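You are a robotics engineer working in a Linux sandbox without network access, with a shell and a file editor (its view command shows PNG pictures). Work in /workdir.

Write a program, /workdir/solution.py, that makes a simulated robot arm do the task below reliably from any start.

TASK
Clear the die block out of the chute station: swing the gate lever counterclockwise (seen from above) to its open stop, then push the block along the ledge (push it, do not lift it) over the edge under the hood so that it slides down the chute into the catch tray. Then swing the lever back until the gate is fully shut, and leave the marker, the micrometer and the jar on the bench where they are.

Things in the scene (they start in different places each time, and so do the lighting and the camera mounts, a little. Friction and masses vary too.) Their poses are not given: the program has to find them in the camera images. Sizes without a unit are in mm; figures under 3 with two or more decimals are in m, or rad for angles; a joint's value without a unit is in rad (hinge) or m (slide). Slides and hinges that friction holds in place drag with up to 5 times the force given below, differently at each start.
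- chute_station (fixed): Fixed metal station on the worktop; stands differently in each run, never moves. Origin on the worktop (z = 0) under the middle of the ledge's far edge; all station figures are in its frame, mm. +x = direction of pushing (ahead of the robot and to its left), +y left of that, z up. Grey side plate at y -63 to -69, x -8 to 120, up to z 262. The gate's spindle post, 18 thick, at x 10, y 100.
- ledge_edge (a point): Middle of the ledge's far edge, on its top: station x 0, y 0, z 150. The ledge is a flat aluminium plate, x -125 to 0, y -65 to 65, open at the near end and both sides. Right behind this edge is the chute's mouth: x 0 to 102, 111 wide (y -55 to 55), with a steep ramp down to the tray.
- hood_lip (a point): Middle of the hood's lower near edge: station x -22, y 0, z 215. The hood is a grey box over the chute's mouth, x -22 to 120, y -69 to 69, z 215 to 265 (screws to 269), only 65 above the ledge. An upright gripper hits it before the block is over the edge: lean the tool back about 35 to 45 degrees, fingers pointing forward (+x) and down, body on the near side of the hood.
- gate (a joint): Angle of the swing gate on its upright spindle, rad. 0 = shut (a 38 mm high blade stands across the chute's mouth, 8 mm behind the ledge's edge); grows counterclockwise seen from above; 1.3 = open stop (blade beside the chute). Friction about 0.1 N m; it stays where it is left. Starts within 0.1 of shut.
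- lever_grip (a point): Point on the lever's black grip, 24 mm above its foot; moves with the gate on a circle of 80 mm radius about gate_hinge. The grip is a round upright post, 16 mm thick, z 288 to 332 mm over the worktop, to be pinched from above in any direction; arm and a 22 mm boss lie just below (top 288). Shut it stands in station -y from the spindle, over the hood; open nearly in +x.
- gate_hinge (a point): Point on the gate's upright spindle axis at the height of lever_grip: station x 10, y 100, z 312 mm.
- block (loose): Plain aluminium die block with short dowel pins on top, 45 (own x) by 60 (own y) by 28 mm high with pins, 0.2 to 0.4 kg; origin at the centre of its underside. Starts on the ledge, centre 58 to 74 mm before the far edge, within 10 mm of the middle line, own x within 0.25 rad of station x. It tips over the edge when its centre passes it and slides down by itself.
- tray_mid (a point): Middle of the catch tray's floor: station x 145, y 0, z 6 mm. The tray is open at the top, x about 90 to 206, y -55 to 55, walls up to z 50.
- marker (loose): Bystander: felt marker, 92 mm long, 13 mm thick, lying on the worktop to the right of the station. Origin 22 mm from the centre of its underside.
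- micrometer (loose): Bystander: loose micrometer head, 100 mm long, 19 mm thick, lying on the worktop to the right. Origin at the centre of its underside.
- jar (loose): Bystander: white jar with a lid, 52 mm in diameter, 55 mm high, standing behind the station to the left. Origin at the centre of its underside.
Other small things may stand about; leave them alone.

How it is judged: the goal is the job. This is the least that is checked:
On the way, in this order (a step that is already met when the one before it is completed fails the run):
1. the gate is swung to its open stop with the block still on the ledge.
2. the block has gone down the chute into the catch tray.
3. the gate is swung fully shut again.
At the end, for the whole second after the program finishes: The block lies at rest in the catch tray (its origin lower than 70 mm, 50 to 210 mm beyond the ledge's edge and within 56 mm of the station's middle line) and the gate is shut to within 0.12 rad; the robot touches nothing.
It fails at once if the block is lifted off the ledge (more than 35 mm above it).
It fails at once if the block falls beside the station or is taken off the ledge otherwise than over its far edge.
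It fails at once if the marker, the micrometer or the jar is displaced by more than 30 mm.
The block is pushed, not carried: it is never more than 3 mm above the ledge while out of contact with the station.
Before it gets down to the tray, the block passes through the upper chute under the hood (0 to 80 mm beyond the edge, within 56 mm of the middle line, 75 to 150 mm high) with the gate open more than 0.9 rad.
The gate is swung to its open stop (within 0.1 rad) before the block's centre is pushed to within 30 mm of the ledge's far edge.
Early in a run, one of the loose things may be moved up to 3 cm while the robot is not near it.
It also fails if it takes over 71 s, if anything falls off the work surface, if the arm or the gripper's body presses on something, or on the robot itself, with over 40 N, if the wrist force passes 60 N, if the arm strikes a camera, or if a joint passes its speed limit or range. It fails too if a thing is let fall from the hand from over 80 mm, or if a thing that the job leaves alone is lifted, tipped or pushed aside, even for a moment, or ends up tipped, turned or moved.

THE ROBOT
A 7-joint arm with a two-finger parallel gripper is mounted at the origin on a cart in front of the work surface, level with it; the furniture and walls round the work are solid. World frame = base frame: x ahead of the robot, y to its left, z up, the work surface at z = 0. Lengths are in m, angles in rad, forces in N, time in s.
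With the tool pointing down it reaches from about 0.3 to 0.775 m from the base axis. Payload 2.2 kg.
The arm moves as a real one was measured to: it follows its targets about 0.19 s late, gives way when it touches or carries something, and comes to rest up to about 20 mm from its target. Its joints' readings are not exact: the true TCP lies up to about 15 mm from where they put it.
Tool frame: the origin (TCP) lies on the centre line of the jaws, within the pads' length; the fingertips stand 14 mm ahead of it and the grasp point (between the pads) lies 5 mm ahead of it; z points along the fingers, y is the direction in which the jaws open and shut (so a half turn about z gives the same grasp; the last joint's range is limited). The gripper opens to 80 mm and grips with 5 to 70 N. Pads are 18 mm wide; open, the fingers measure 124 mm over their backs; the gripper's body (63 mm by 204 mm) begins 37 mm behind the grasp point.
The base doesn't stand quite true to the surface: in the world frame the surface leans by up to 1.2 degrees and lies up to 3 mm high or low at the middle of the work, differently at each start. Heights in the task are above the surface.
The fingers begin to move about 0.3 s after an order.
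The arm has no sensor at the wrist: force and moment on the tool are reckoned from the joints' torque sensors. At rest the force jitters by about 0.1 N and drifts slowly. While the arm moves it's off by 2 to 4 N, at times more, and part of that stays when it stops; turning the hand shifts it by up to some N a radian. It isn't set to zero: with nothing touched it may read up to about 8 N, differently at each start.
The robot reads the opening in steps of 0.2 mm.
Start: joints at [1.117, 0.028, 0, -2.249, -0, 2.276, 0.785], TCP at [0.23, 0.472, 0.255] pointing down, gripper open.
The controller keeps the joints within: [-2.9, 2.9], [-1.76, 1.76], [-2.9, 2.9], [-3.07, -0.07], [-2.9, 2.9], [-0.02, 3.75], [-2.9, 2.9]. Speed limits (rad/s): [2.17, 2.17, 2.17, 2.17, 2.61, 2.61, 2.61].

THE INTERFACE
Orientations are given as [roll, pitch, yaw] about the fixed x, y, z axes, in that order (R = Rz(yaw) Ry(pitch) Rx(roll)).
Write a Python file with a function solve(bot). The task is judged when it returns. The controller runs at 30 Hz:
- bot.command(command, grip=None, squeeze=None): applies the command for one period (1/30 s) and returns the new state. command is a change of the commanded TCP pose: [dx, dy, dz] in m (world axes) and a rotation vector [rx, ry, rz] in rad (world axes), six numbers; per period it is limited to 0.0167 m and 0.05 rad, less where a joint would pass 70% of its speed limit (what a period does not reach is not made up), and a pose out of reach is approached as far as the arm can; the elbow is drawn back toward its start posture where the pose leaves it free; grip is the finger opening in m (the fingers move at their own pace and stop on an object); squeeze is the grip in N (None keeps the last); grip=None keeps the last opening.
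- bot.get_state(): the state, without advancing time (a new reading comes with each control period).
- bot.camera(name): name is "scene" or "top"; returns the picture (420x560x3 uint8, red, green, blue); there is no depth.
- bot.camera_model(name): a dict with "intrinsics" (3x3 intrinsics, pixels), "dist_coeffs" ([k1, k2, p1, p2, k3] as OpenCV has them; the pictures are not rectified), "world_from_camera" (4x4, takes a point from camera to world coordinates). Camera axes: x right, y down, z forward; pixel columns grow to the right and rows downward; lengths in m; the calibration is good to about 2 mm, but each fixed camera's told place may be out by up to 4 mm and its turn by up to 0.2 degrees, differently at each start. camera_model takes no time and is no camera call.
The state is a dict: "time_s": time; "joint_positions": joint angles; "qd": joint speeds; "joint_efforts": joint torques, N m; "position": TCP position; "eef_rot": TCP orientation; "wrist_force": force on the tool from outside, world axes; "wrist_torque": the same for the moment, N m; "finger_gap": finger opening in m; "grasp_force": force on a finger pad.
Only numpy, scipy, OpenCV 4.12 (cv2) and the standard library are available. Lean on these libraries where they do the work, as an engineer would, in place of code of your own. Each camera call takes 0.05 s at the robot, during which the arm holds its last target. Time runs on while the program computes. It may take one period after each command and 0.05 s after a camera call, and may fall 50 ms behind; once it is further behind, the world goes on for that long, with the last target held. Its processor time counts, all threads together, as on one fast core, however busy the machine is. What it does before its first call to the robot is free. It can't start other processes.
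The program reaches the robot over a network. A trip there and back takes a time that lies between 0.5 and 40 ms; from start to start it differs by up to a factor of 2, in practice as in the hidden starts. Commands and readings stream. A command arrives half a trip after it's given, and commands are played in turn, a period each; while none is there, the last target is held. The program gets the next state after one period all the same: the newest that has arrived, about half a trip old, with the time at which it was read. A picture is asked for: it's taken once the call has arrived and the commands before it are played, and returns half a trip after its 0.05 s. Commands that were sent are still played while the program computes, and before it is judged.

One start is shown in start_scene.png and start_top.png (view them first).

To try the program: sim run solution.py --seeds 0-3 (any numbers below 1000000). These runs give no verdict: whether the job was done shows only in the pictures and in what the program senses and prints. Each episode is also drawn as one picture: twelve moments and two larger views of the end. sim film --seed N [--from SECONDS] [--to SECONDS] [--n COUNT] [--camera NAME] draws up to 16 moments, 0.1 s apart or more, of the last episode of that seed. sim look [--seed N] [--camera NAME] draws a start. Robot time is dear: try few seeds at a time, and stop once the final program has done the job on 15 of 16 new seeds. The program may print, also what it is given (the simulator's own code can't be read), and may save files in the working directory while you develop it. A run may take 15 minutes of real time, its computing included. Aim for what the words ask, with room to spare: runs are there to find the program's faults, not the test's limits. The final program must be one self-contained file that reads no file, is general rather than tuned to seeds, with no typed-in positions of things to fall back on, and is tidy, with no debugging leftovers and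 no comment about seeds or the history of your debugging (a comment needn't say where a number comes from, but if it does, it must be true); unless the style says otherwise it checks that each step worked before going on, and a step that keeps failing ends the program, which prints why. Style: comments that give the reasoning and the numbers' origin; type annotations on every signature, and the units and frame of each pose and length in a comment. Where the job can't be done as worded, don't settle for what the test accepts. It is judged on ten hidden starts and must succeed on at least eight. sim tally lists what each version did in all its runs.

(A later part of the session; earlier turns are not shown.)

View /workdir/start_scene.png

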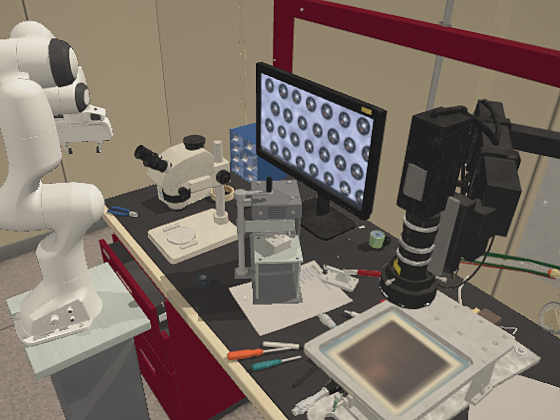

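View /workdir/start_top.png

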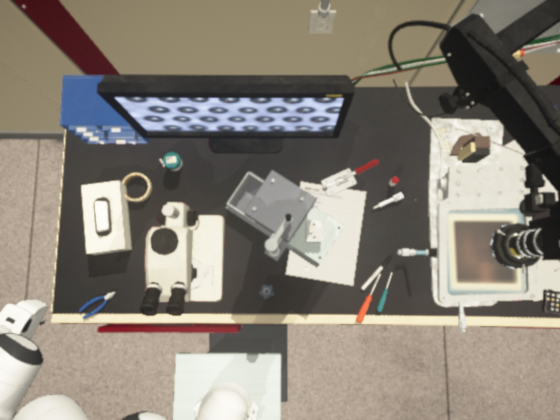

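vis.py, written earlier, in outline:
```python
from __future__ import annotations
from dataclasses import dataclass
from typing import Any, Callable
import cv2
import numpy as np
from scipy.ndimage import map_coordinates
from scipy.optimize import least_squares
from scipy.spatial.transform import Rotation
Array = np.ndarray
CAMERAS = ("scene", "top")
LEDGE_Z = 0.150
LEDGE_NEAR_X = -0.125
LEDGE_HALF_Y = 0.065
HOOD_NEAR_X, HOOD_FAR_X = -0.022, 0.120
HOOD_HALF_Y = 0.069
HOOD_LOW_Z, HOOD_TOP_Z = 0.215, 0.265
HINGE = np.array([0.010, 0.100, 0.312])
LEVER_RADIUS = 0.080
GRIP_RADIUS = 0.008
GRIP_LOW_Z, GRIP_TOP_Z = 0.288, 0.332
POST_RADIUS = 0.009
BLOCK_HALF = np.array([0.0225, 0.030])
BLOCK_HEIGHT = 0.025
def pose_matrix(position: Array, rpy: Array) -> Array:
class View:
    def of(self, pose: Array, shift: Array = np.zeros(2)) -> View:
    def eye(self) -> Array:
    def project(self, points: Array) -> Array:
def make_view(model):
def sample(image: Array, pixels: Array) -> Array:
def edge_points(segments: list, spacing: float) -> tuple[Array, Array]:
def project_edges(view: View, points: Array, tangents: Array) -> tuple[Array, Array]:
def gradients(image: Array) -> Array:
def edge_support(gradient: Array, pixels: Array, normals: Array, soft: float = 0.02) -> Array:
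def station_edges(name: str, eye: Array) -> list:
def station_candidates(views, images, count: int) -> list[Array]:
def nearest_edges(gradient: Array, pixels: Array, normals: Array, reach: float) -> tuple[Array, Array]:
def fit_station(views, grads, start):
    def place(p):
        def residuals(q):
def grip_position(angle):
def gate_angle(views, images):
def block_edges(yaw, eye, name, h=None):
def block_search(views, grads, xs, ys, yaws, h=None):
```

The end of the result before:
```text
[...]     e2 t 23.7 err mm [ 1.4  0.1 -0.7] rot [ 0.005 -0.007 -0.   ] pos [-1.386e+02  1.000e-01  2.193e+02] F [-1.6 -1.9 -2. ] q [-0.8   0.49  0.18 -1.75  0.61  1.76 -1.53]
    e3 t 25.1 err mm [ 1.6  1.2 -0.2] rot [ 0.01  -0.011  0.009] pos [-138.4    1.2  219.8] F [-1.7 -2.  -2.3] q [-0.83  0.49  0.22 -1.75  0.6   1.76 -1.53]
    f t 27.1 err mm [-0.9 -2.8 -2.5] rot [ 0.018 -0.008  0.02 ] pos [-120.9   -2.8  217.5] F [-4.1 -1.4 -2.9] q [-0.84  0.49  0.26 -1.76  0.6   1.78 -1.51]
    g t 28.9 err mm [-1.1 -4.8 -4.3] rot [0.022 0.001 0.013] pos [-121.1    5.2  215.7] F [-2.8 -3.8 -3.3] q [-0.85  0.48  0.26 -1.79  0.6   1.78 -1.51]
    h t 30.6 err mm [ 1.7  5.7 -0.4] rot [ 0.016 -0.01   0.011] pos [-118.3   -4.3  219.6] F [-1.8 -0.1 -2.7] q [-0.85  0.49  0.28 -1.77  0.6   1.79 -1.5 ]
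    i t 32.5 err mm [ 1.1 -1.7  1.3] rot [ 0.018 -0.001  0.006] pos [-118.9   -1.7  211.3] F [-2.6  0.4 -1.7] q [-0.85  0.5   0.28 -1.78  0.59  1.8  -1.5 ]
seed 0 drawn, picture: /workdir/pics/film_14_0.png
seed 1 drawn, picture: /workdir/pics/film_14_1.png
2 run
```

```bash
cd /workdir; cat > t2.py <<'E'
from vis import *
import pickle,glob
np.set_printoptions(precision=1,suppress=True,linewidth=200)
E=[pickle.load(open(f,'rb')) for f in sorted(glob.glob('data/e*.pkl'))]
rows=[]
for e in E:
    p=e['p'];S=pose_matrix(p[:3],p[3:6])
    for i,n in enumerate(CAMERAS):
        v=make_view(e['m'][n]); v.shift=p[6+2*i:8+2*i]; row=[]
        for k in ('a_open','a_shut','touch','e_shut','e_open'):
            im,s=e['P'][k]; T=pose_matrix(s['position'],s['eef_rot']); w=v.of(T)
            c0=w.project(np.array([0,0,-.02])).astype(int)-50
            t=cv2.resize(im[n][c0[1]:c0[1]+100,c0[0]:c0[0]+100,::-1],None,fx=4,fy=4,interpolation=cv2.INTER_CUBIC)
            g=s['finger_gap']/2
            for u in (w.project(np.array([[x,y,.014] for x in(-.009,.009) for y in (-g,g)]+[[x,y,-.032] for x in(-.0315,.0315) for y in (-.102,.102)]))-c0+.5)*4-.5: cv2.circle(t,tuple(np.round(u).astype(int)),2,(0,0,255),-1)
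            row.append(t)
        rows.append(np.hstack(row))
    RS=S[:3,:3]
    for tag,pp,q,s in [l for l in e['L'] if l[0].startswith('touch')][::3]: print(tag,'%.2f'%s['time_s'],(pp-S[:3,3])@RS*1e3,(s['position']-S[:3,3])@RS*1e3,s['wrist_force']@RS)
cv2.imwrite('pics/g.png',np.vstack(rows))
E
python3 t2.py
```

View /workdir/pics/g.png

View /workdir/pics/film_14_1.png

```text
touch 12.79 [ 75.  -15.  309.3] [ 72.9 -15.9 309.1] [-2.7 -1.7  0.7]
touch 12.89 [ 75.  -15.  307.3] [ 72.9 -16.  309.1] [-2.8 -1.9  0.5]
touch 12.99 [ 75.  -15.  305.3] [ 72.9 -16.  308.9] [-3.1 -2.   0.8]
touch 13.09 [ 75.  -15.  303.3] [ 72.9 -15.9 308. ] [-2.4 -2.   0.7]
touch 13.19 [ 75.  -15.  301.3] [ 72.9 -15.6 306.5] [-3.2 -0.8  0.8]
touch 13.29 [ 75.  -15.  299.3] [ 72.9 -15.4 304.5] [-1.8 -1.7  1.2]
touch 13.39 [ 75.  -15.  297.3] [ 72.9 -15.3 302.4] [-1.9 -1.8  1.6]
touch 13.49 [ 75.  -15.  295.3] [ 72.9 -15.3 300.3] [-1.  -1.8  2. ]
touch 13.59 [ 75.  -15.  293.3] [ 72.9 -15.3 298.2] [-1.8 -2.2  0.9]
touch 13.69 [ 75.  -15.  291.3] [ 72.9 -15.3 296.2] [-0.9 -1.7  0.6]
touch 13.79 [ 75.  -15.  289.3] [ 72.9 -15.3 294.2] [-0.4 -2.2 -1. ]
touch 13.89 [ 75.  -15.  287.3] [ 72.9 -15.3 292.2] [-0.5 -1.1 -1.1]
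touch 13.99 [ 75.  -15.  285.3] [ 72.9 -15.3 290.2] [-0.8 -1.8 -0.6]
touch 14.09 [ 75.  -15.  283.3] [ 72.9 -15.3 288.2] [-0.3 -1.   0. ]
touch 14.19 [ 75.  -15.  281.3] [ 72.9 -15.3 286.2] [-0.4 -1.9  0.3]
touch 14.29 [ 75.  -15.  279.3] [ 72.9 -15.5 285.5] [-0.2  0.6  4.4]
touch 14.39 [ 75.  -15.  277.3] [ 72.9 -15.5 285.5] [-0.9  1.1  4.5]
touch 14.49 [ 75.  -15.  275.3] [ 72.9 -15.5 285.4] [-1.   1.9  4.9]
touch 14.59 [ 75.  -15.  273.3] [ 72.9 -15.5 285.4] [-0.8  2.9  7.3]
touch 14.69 [ 75.  -15.  271.3] [ 72.9 -15.5 285.3] [-1.   3.6  8.1]
touchh 14.79 [ 75. -15. 270.] [ 72.9 -15.5 285.3] [-1.1  4.3 10. ]
touchh 14.89 [ 75. -15. 270.] [ 72.9 -15.5 285.3] [-0.7  4.5 10.1]
touchh 14.99 [ 75. -15. 270.] [ 72.9 -15.5 285.3] [-0.8  4.5 10.3]
touchh 15.09 [ 75. -15. 270.] [ 72.9 -15.5 285.3] [-1.1  4.5 10.4]
touchh 15.19 [ 75. -15. 270.] [ 72.9 -15.5 285.3] [-1.1  4.6 10.3]
touchh 15.29 [ 75. -15. 270.] [ 72.9 -15.5 285.3] [-1.1  4.5 10.3]
touchh 15.39 [ 75. -15. 270.] [ 72.9 -15.5 285.3] [-1.1  4.6 10.3]
touchh 15.49 [ 75. -15. 270.] [ 72.9 -15.5 285.3] [-1.1  4.5 10.2]
touch 12.72 [ 75.  -15.  309.3] [ 74.2 -16.4 308.8] [ 4.2 -1.4 -3.3]
touch 12.82 [ 75.  -15.  307.3] [ 74.2 -16.4 308.9] [ 4.3 -1.6 -3.3]
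touch 12.93 [ 75.  -15.  305.3] [ 74.3 -16.5 308.7] [ 3.9 -1.8 -3.1]
touch 13.03 [ 75.  -15.  303.3] [ 74.3 -16.4 307.9] [ 3.5 -2.  -2.8]
touch 13.12 [ 75.  -15.  301.3] [ 74.2 -16.1 306.4] [ 3.8 -1.6 -2.2]
touch 13.22 [ 75.  -15.  299.3] [ 74.1 -15.8 304.5] [ 3.1 -1.7 -2.4]
touch 13.32 [ 75.  -15.  297.3] [ 74.  -15.7 302.5] [ 1.4 -0.6 -2.4]
touch 13.43 [ 75.  -15.  295.3] [ 74.  -15.7 300.4] [ 2.2  1.  -2.3]
touch 13.53 [ 75.  -15.  293.3] [ 74.  -15.7 298.3] [ 2.5  1.6 -1.7]
touch 13.62 [ 75.  -15.  291.3] [ 74.  -15.7 296.2] [ 1.9 -0.4 -2.6]
touch 13.72 [ 75.  -15.  289.3] [ 74.1 -15.7 294.2] [ 2.4 -0.6 -3. ]
touch 13.82 [ 75.  -15.  287.3] [ 74.1 -15.7 292.2] [ 2.9 -0.5 -2.8]
touch 13.93 [ 75.  -15.  285.3] [ 74.1 -15.7 290.2] [ 2.6  0.5 -1.9]
touch 14.03 [ 75.  -15.  283.3] [ 74.1 -15.7 288.2] [ 3.2  0.9 -2.4]
touchh 14.12 [ 75.  -15.  282.7] [ 74.2 -15.9 287.6] [2.7 3.1 3. ]
touchh 14.22 [ 75.  -15.  282.7] [ 74.2 -15.9 287.6] [2.6 3.2 1.5]
touchh 14.32 [ 75.  -15.  282.7] [ 74.2 -15.9 287.6] [2.4 2.9 0.4]
touchh 14.43 [ 75.  -15.  282.7] [ 74.2 -15.9 287.6] [2.2 2.8 1. ]
touchh 14.53 [ 75.  -15.  282.7] [ 74.2 -15.9 287.6] [2.1 2.9 1.8]
touchh 14.62 [ 75.  -15.  282.7] [ 74.2 -15.9 287.6] [1.9 2.7 1.2]
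touchh 14.72 [ 75.  -15.  282.7] [ 74.2 -15.9 287.6] [2.1 2.8 0.9]
touchh 14.82 [ 75.  -15.  282.7] [ 74.2 -15.9 287.6] [2.2 2.7 1. ]
```

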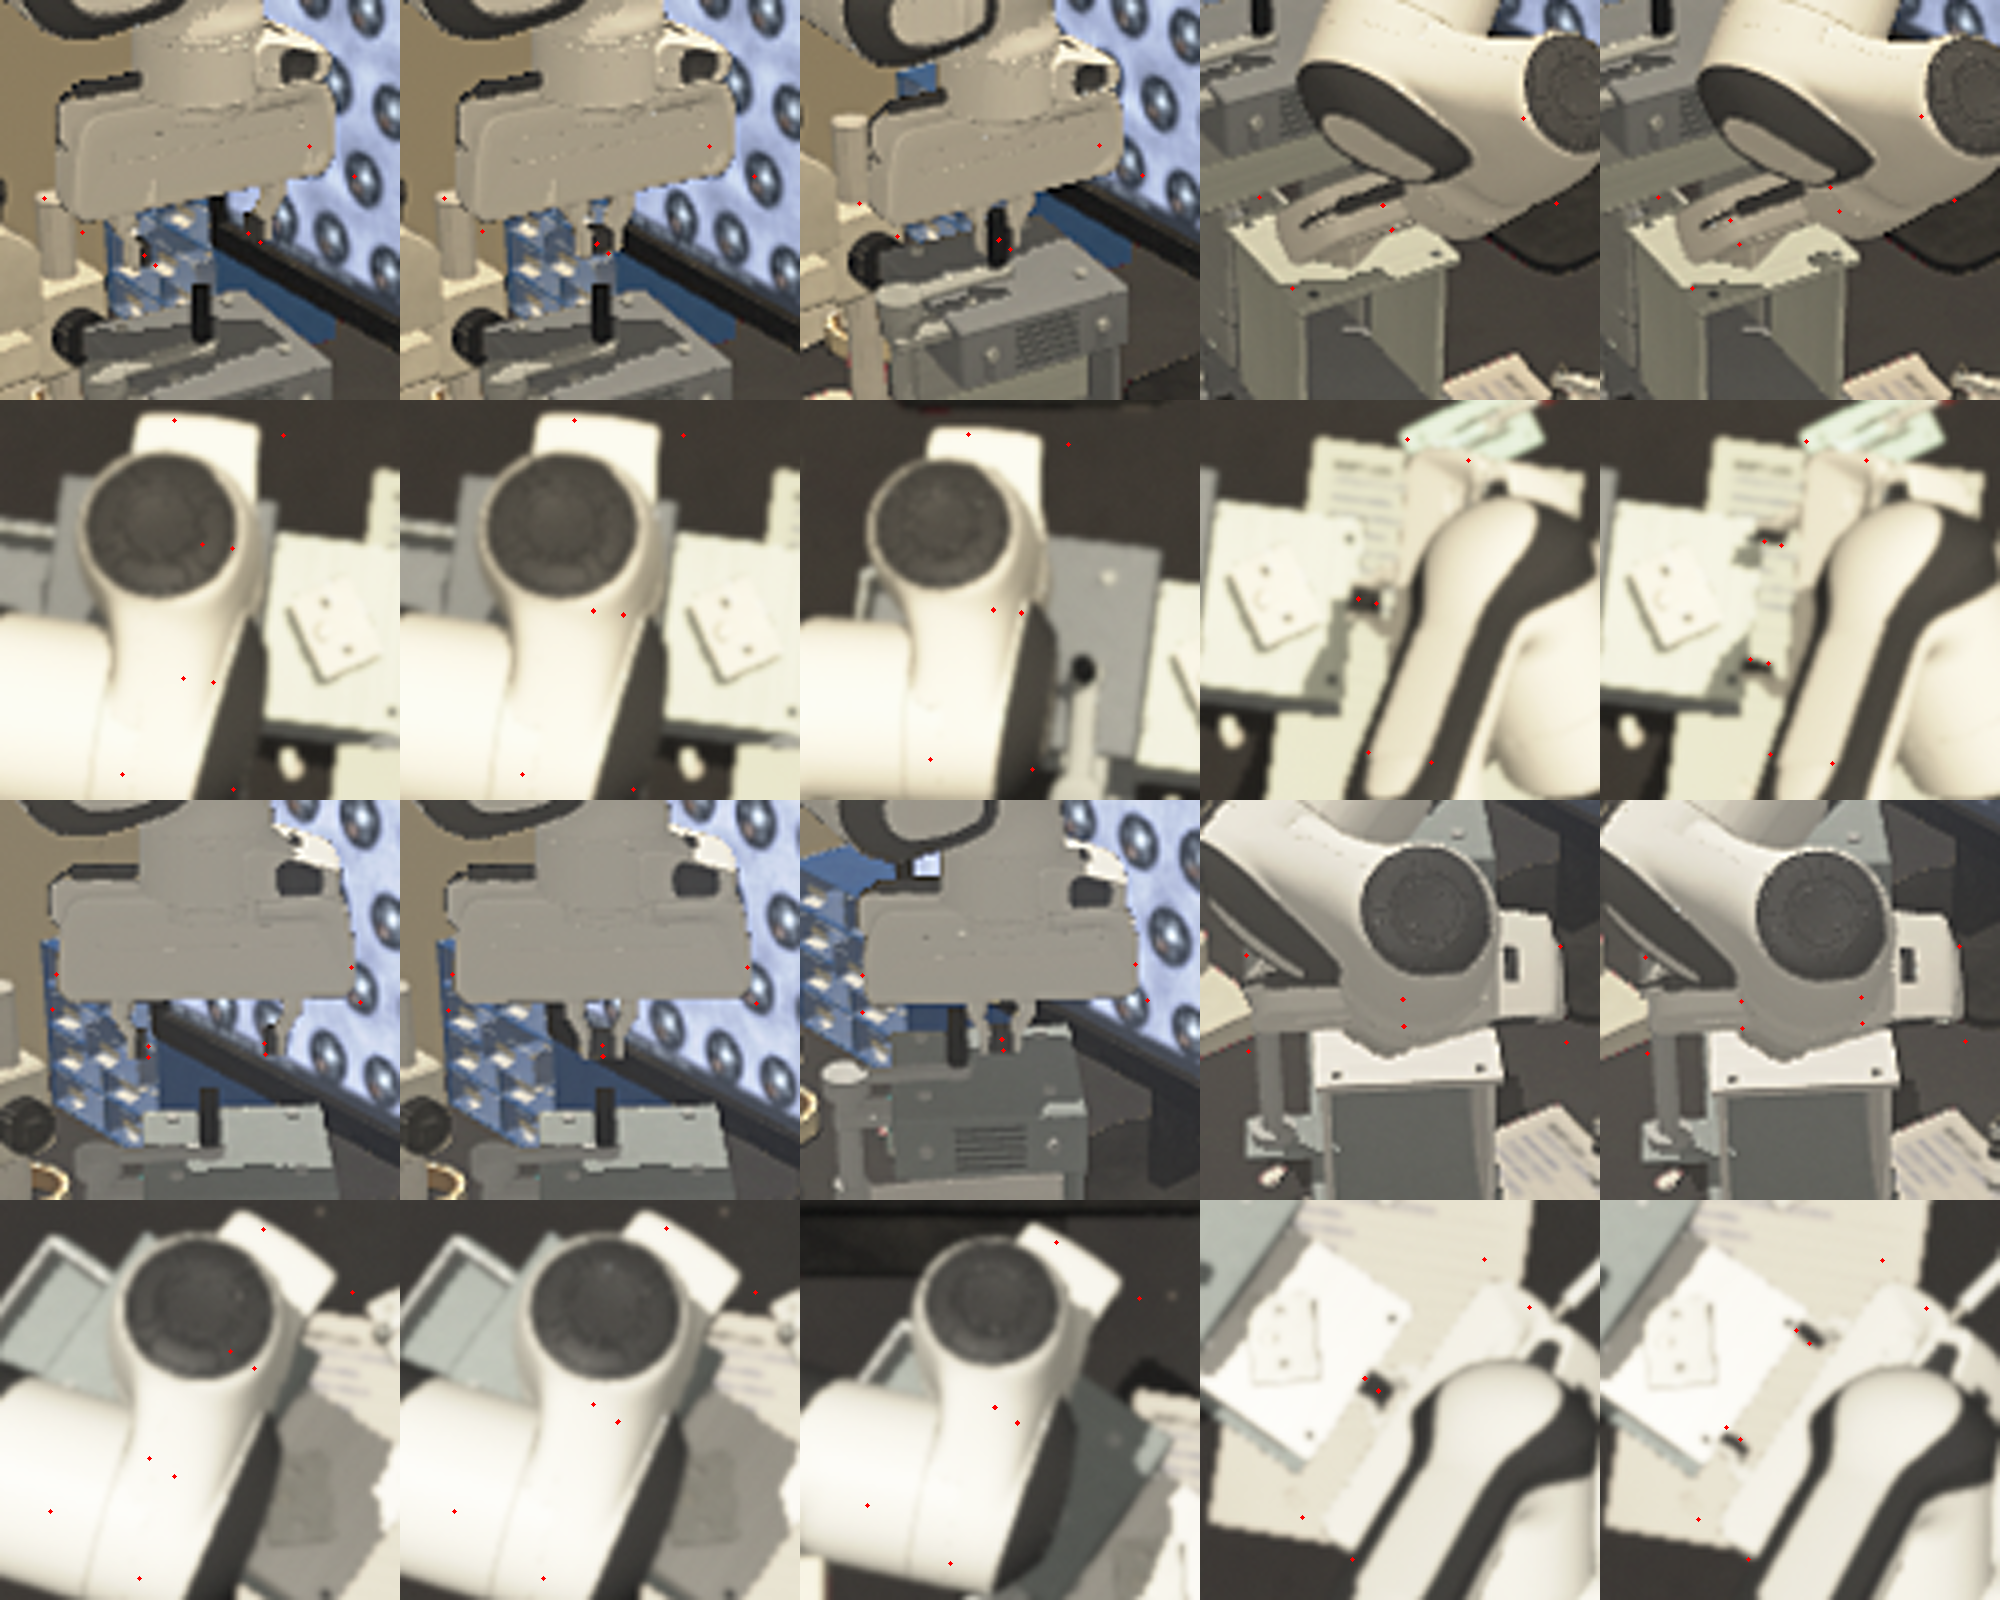

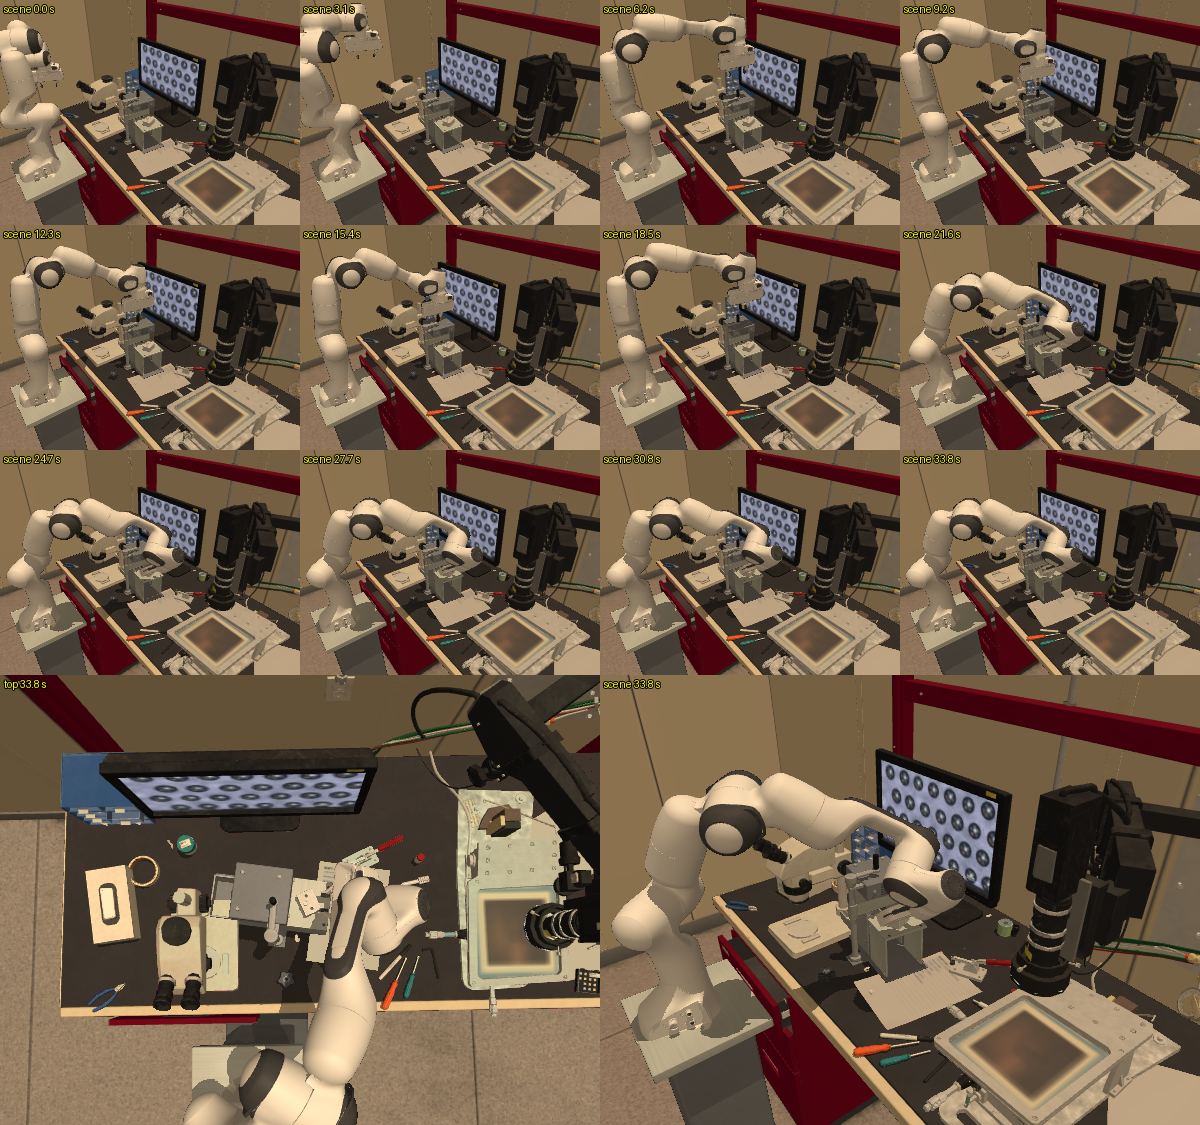

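```bash
cd /workdir; cat > pushsim.py <<'E'
import numpy as np, itertools
def run(gap,off,phi,mu,c,err):
    n=len(phi); H=np.array([22.5,30.]); p=np.zeros((n,2)); p[:,0]=-62; th=phi.copy(); fx=-102.
    W=11; ys=np.stack([off+err+s*(gap/2+w) for s in(1,-1) for w in(0,W)],1)
    sp=np.zeros((n,12)); done=np.zeros(n,bool); out=np.full((n,3),np.nan); dt=.02
    while fx<5:
        fx+=dt; C,S=np.cos(th),np.sin(th)
        P=[];N=[];D=[]
        for k in range(4):
            r=np.stack([fx-p[:,0],ys[:,k]-p[:,1]],1); l=np.stack([C*r[:,0]+S*r[:,1],-S*r[:,0]+C*r[:,1]],1)
            d=H-abs(l); ax=d[:,0]<d[:,1]; nl=-np.sign(l)*np.stack([ax,~ax],1)
            P.append(r);N.append(np.stack([C*nl[:,0]-S*nl[:,1],S*nl[:,0]+C*nl[:,1]],1));D.append(np.maximum(d.min(1),0))
        for sx,sy in((1,1),(1,-1),(-1,1),(-1,-1)):
            r=np.stack([C*sx*H[0]-S*sy*H[1],S*sx*H[0]+C*sy*H[1]],1); w=p+r
            for a,b in((0,1),(3,2)):
                d=np.stack([fx-w[:,0],w[:,1]-ys[:,a],ys[:,b]-w[:,1]],1); i=d.argmin(1)
                P.append(r);N.append(np.array([[1.,0],[0,-1],[0,1]])[i]);D.append(np.maximum(d.min(1),0))
        P,N,D=np.stack(P,1),np.stack(N,1),np.stack(D,1); T=np.stack([-N[...,1],N[...,0]],-1)
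        sp=np.clip(sp,-mu[:,None]*D,mu[:,None]*D); F=D[...,None]*N+sp[...,None]*T
        v=.15*F.sum(1); w=.15*(P[...,0]*F[...,1]-P[...,1]*F[...,0]).sum(1)/c**2
        rel=np.array([dt,0])-(v[:,None]+w[:,None,None]*np.stack([-P[...,1],P[...,0]],-1)); sp+=(rel*T).sum(-1)
        p+=v; th+=w
        new=(p[:,0]>0)&~done; out[new]=np.c_[np.full(n,fx),p[:,1],th][new]; done|=new
    return out
cases=np.array(list(itertools.product([-.25,0,.3,.45,.6,.75,.9],[.4,1.,1.5],[20,35],[-4,0,4])))
cfg=[(g,o) for g in(0,12,20,26,32,38) for o in(-5,0,5)]
A=np.vstack([np.c_[np.tile(c,(len(cases),1)),cases] for c in cfg])
O=run(*A.T).reshape(len(cfg),len(cases),3)
for c,o in zip(cfg,O): print(c,'fail',np.isnan(o[:,0]).sum(),'tip x at tipping: max %.1f'%np.nanmax(o[:,0]),'y %.1f %.1f'%(np.nanmin(o[:,1]),np.nanmax(o[:,1])),'half width reach %.1f'%np.nanmax(abs(o[:,1])+22.5*abs(np.sin(o[:,2]))+30*abs(np.cos(o[:,2]))))
E
time python3 pushsim.py
cat > t3.py <<'E'
from vis import *
import pickle,glob
E=[pickle.load(open(f,'rb')) for f in sorted(glob.glob('data/e*.pkl'))]
row=[]
for e in E:
    p=e['p']
    for i,n,k in ((0,'scene','a_shut'),(1,'top','e_shut'),(1,'top','e_30')):
        v=make_view(e['m'][n]); v.shift=p[6+2*i:8+2*i]
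        im,s=e['P'][k]; T=pose_matrix(s['position'],s['eef_rot']); w=v.of(T)
        c0=w.project(np.array([0,0,0.])).astype(int)-20
        t=cv2.resize(im[n][c0[1]:c0[1]+40,c0[0]:c0[0]+40,::-1],None,fx=14,fy=14,interpolation=cv2.INTER_NEAREST)
        g=s['finger_gap']/2
        for u in (w.project(np.array([[x,y,z] for x in(-.009,.009) for y in (-g-.007,g+.007) for z in(-.004,.014)]))-c0+.5)*14-.5: cv2.circle(t,tuple(np.round(u).astype(int)),3,(0,0,255),-1)
        row.append(t)
cv2.imwrite('pics/g.png',np.vstack([np.hstack(row[:3]),np.hstack(row[3:])]))
E
python3 t3.py
```

View /workdir/pics/g.png

```text
(0, -5) fail 0 tip x at tipping: max -15.5 y -20.6 18.3 half width reach 55.5
(0, 0) fail 0 tip x at tipping: max -16.4 y -25.8 6.5 half width reach 62.2
(0, 5) fail 0 tip x at tipping: max 0.8 y -28.6 6.1 half width reach 66.1
(12, -5) fail 0 tip x at tipping: max -22.4 y -19.0 6.7 half width reach 52.4
(12, 0) fail 0 tip x at tipping: max -21.3 y -21.6 6.4 half width reach 54.9
(12, 5) fail 0 tip x at tipping: max -19.2 y -22.3 6.3 half width reach 56.6
(20, -5) fail 0 tip x at tipping: max -22.4 y -19.5 6.5 half width reach 52.4
(20, 0) fail 0 tip x at tipping: max -22.4 y -18.9 6.5 half width reach 53.0
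(20, 5) fail 0 tip x at tipping: max -22.4 y -18.1 6.7 half width reach 49.3
(26, -5) fail 0 tip x at tipping: max -22.4 y -20.4 6.5 half width reach 52.9
(26, 0) fail 0 tip x at tipping: max -22.5 y -18.3 6.5 half width reach 50.9
(26, 5) fail 0 tip x at tipping: max -22.4 y -13.3 10.6 half width reach 45.9
(32, -5) fail 0 tip x at tipping: max -20.5 y -20.4 6.5 half width reach 53.1
(32, 0) fail 0 tip x at tipping: max -20.5 y -17.9 6.5 half width reach 48.1
(32, 5) fail 0 tip x at tipping: max -20.5 y -12.8 6.7 half width reach 43.1
(38, -5) fail 0 tip x at tipping: max -17.7 y -17.9 6.5 half width reach 51.7
(38, 0) fail 0 tip x at tipping: max -17.7 y -12.8 6.5 half width reach 46.7
(38, 5) fail 0 tip x at tipping: max -17.7 y -8.0 6.5 half width reach 41.7

real	0m19.516s
user	0m19.027s
sys	0m0.780s
```

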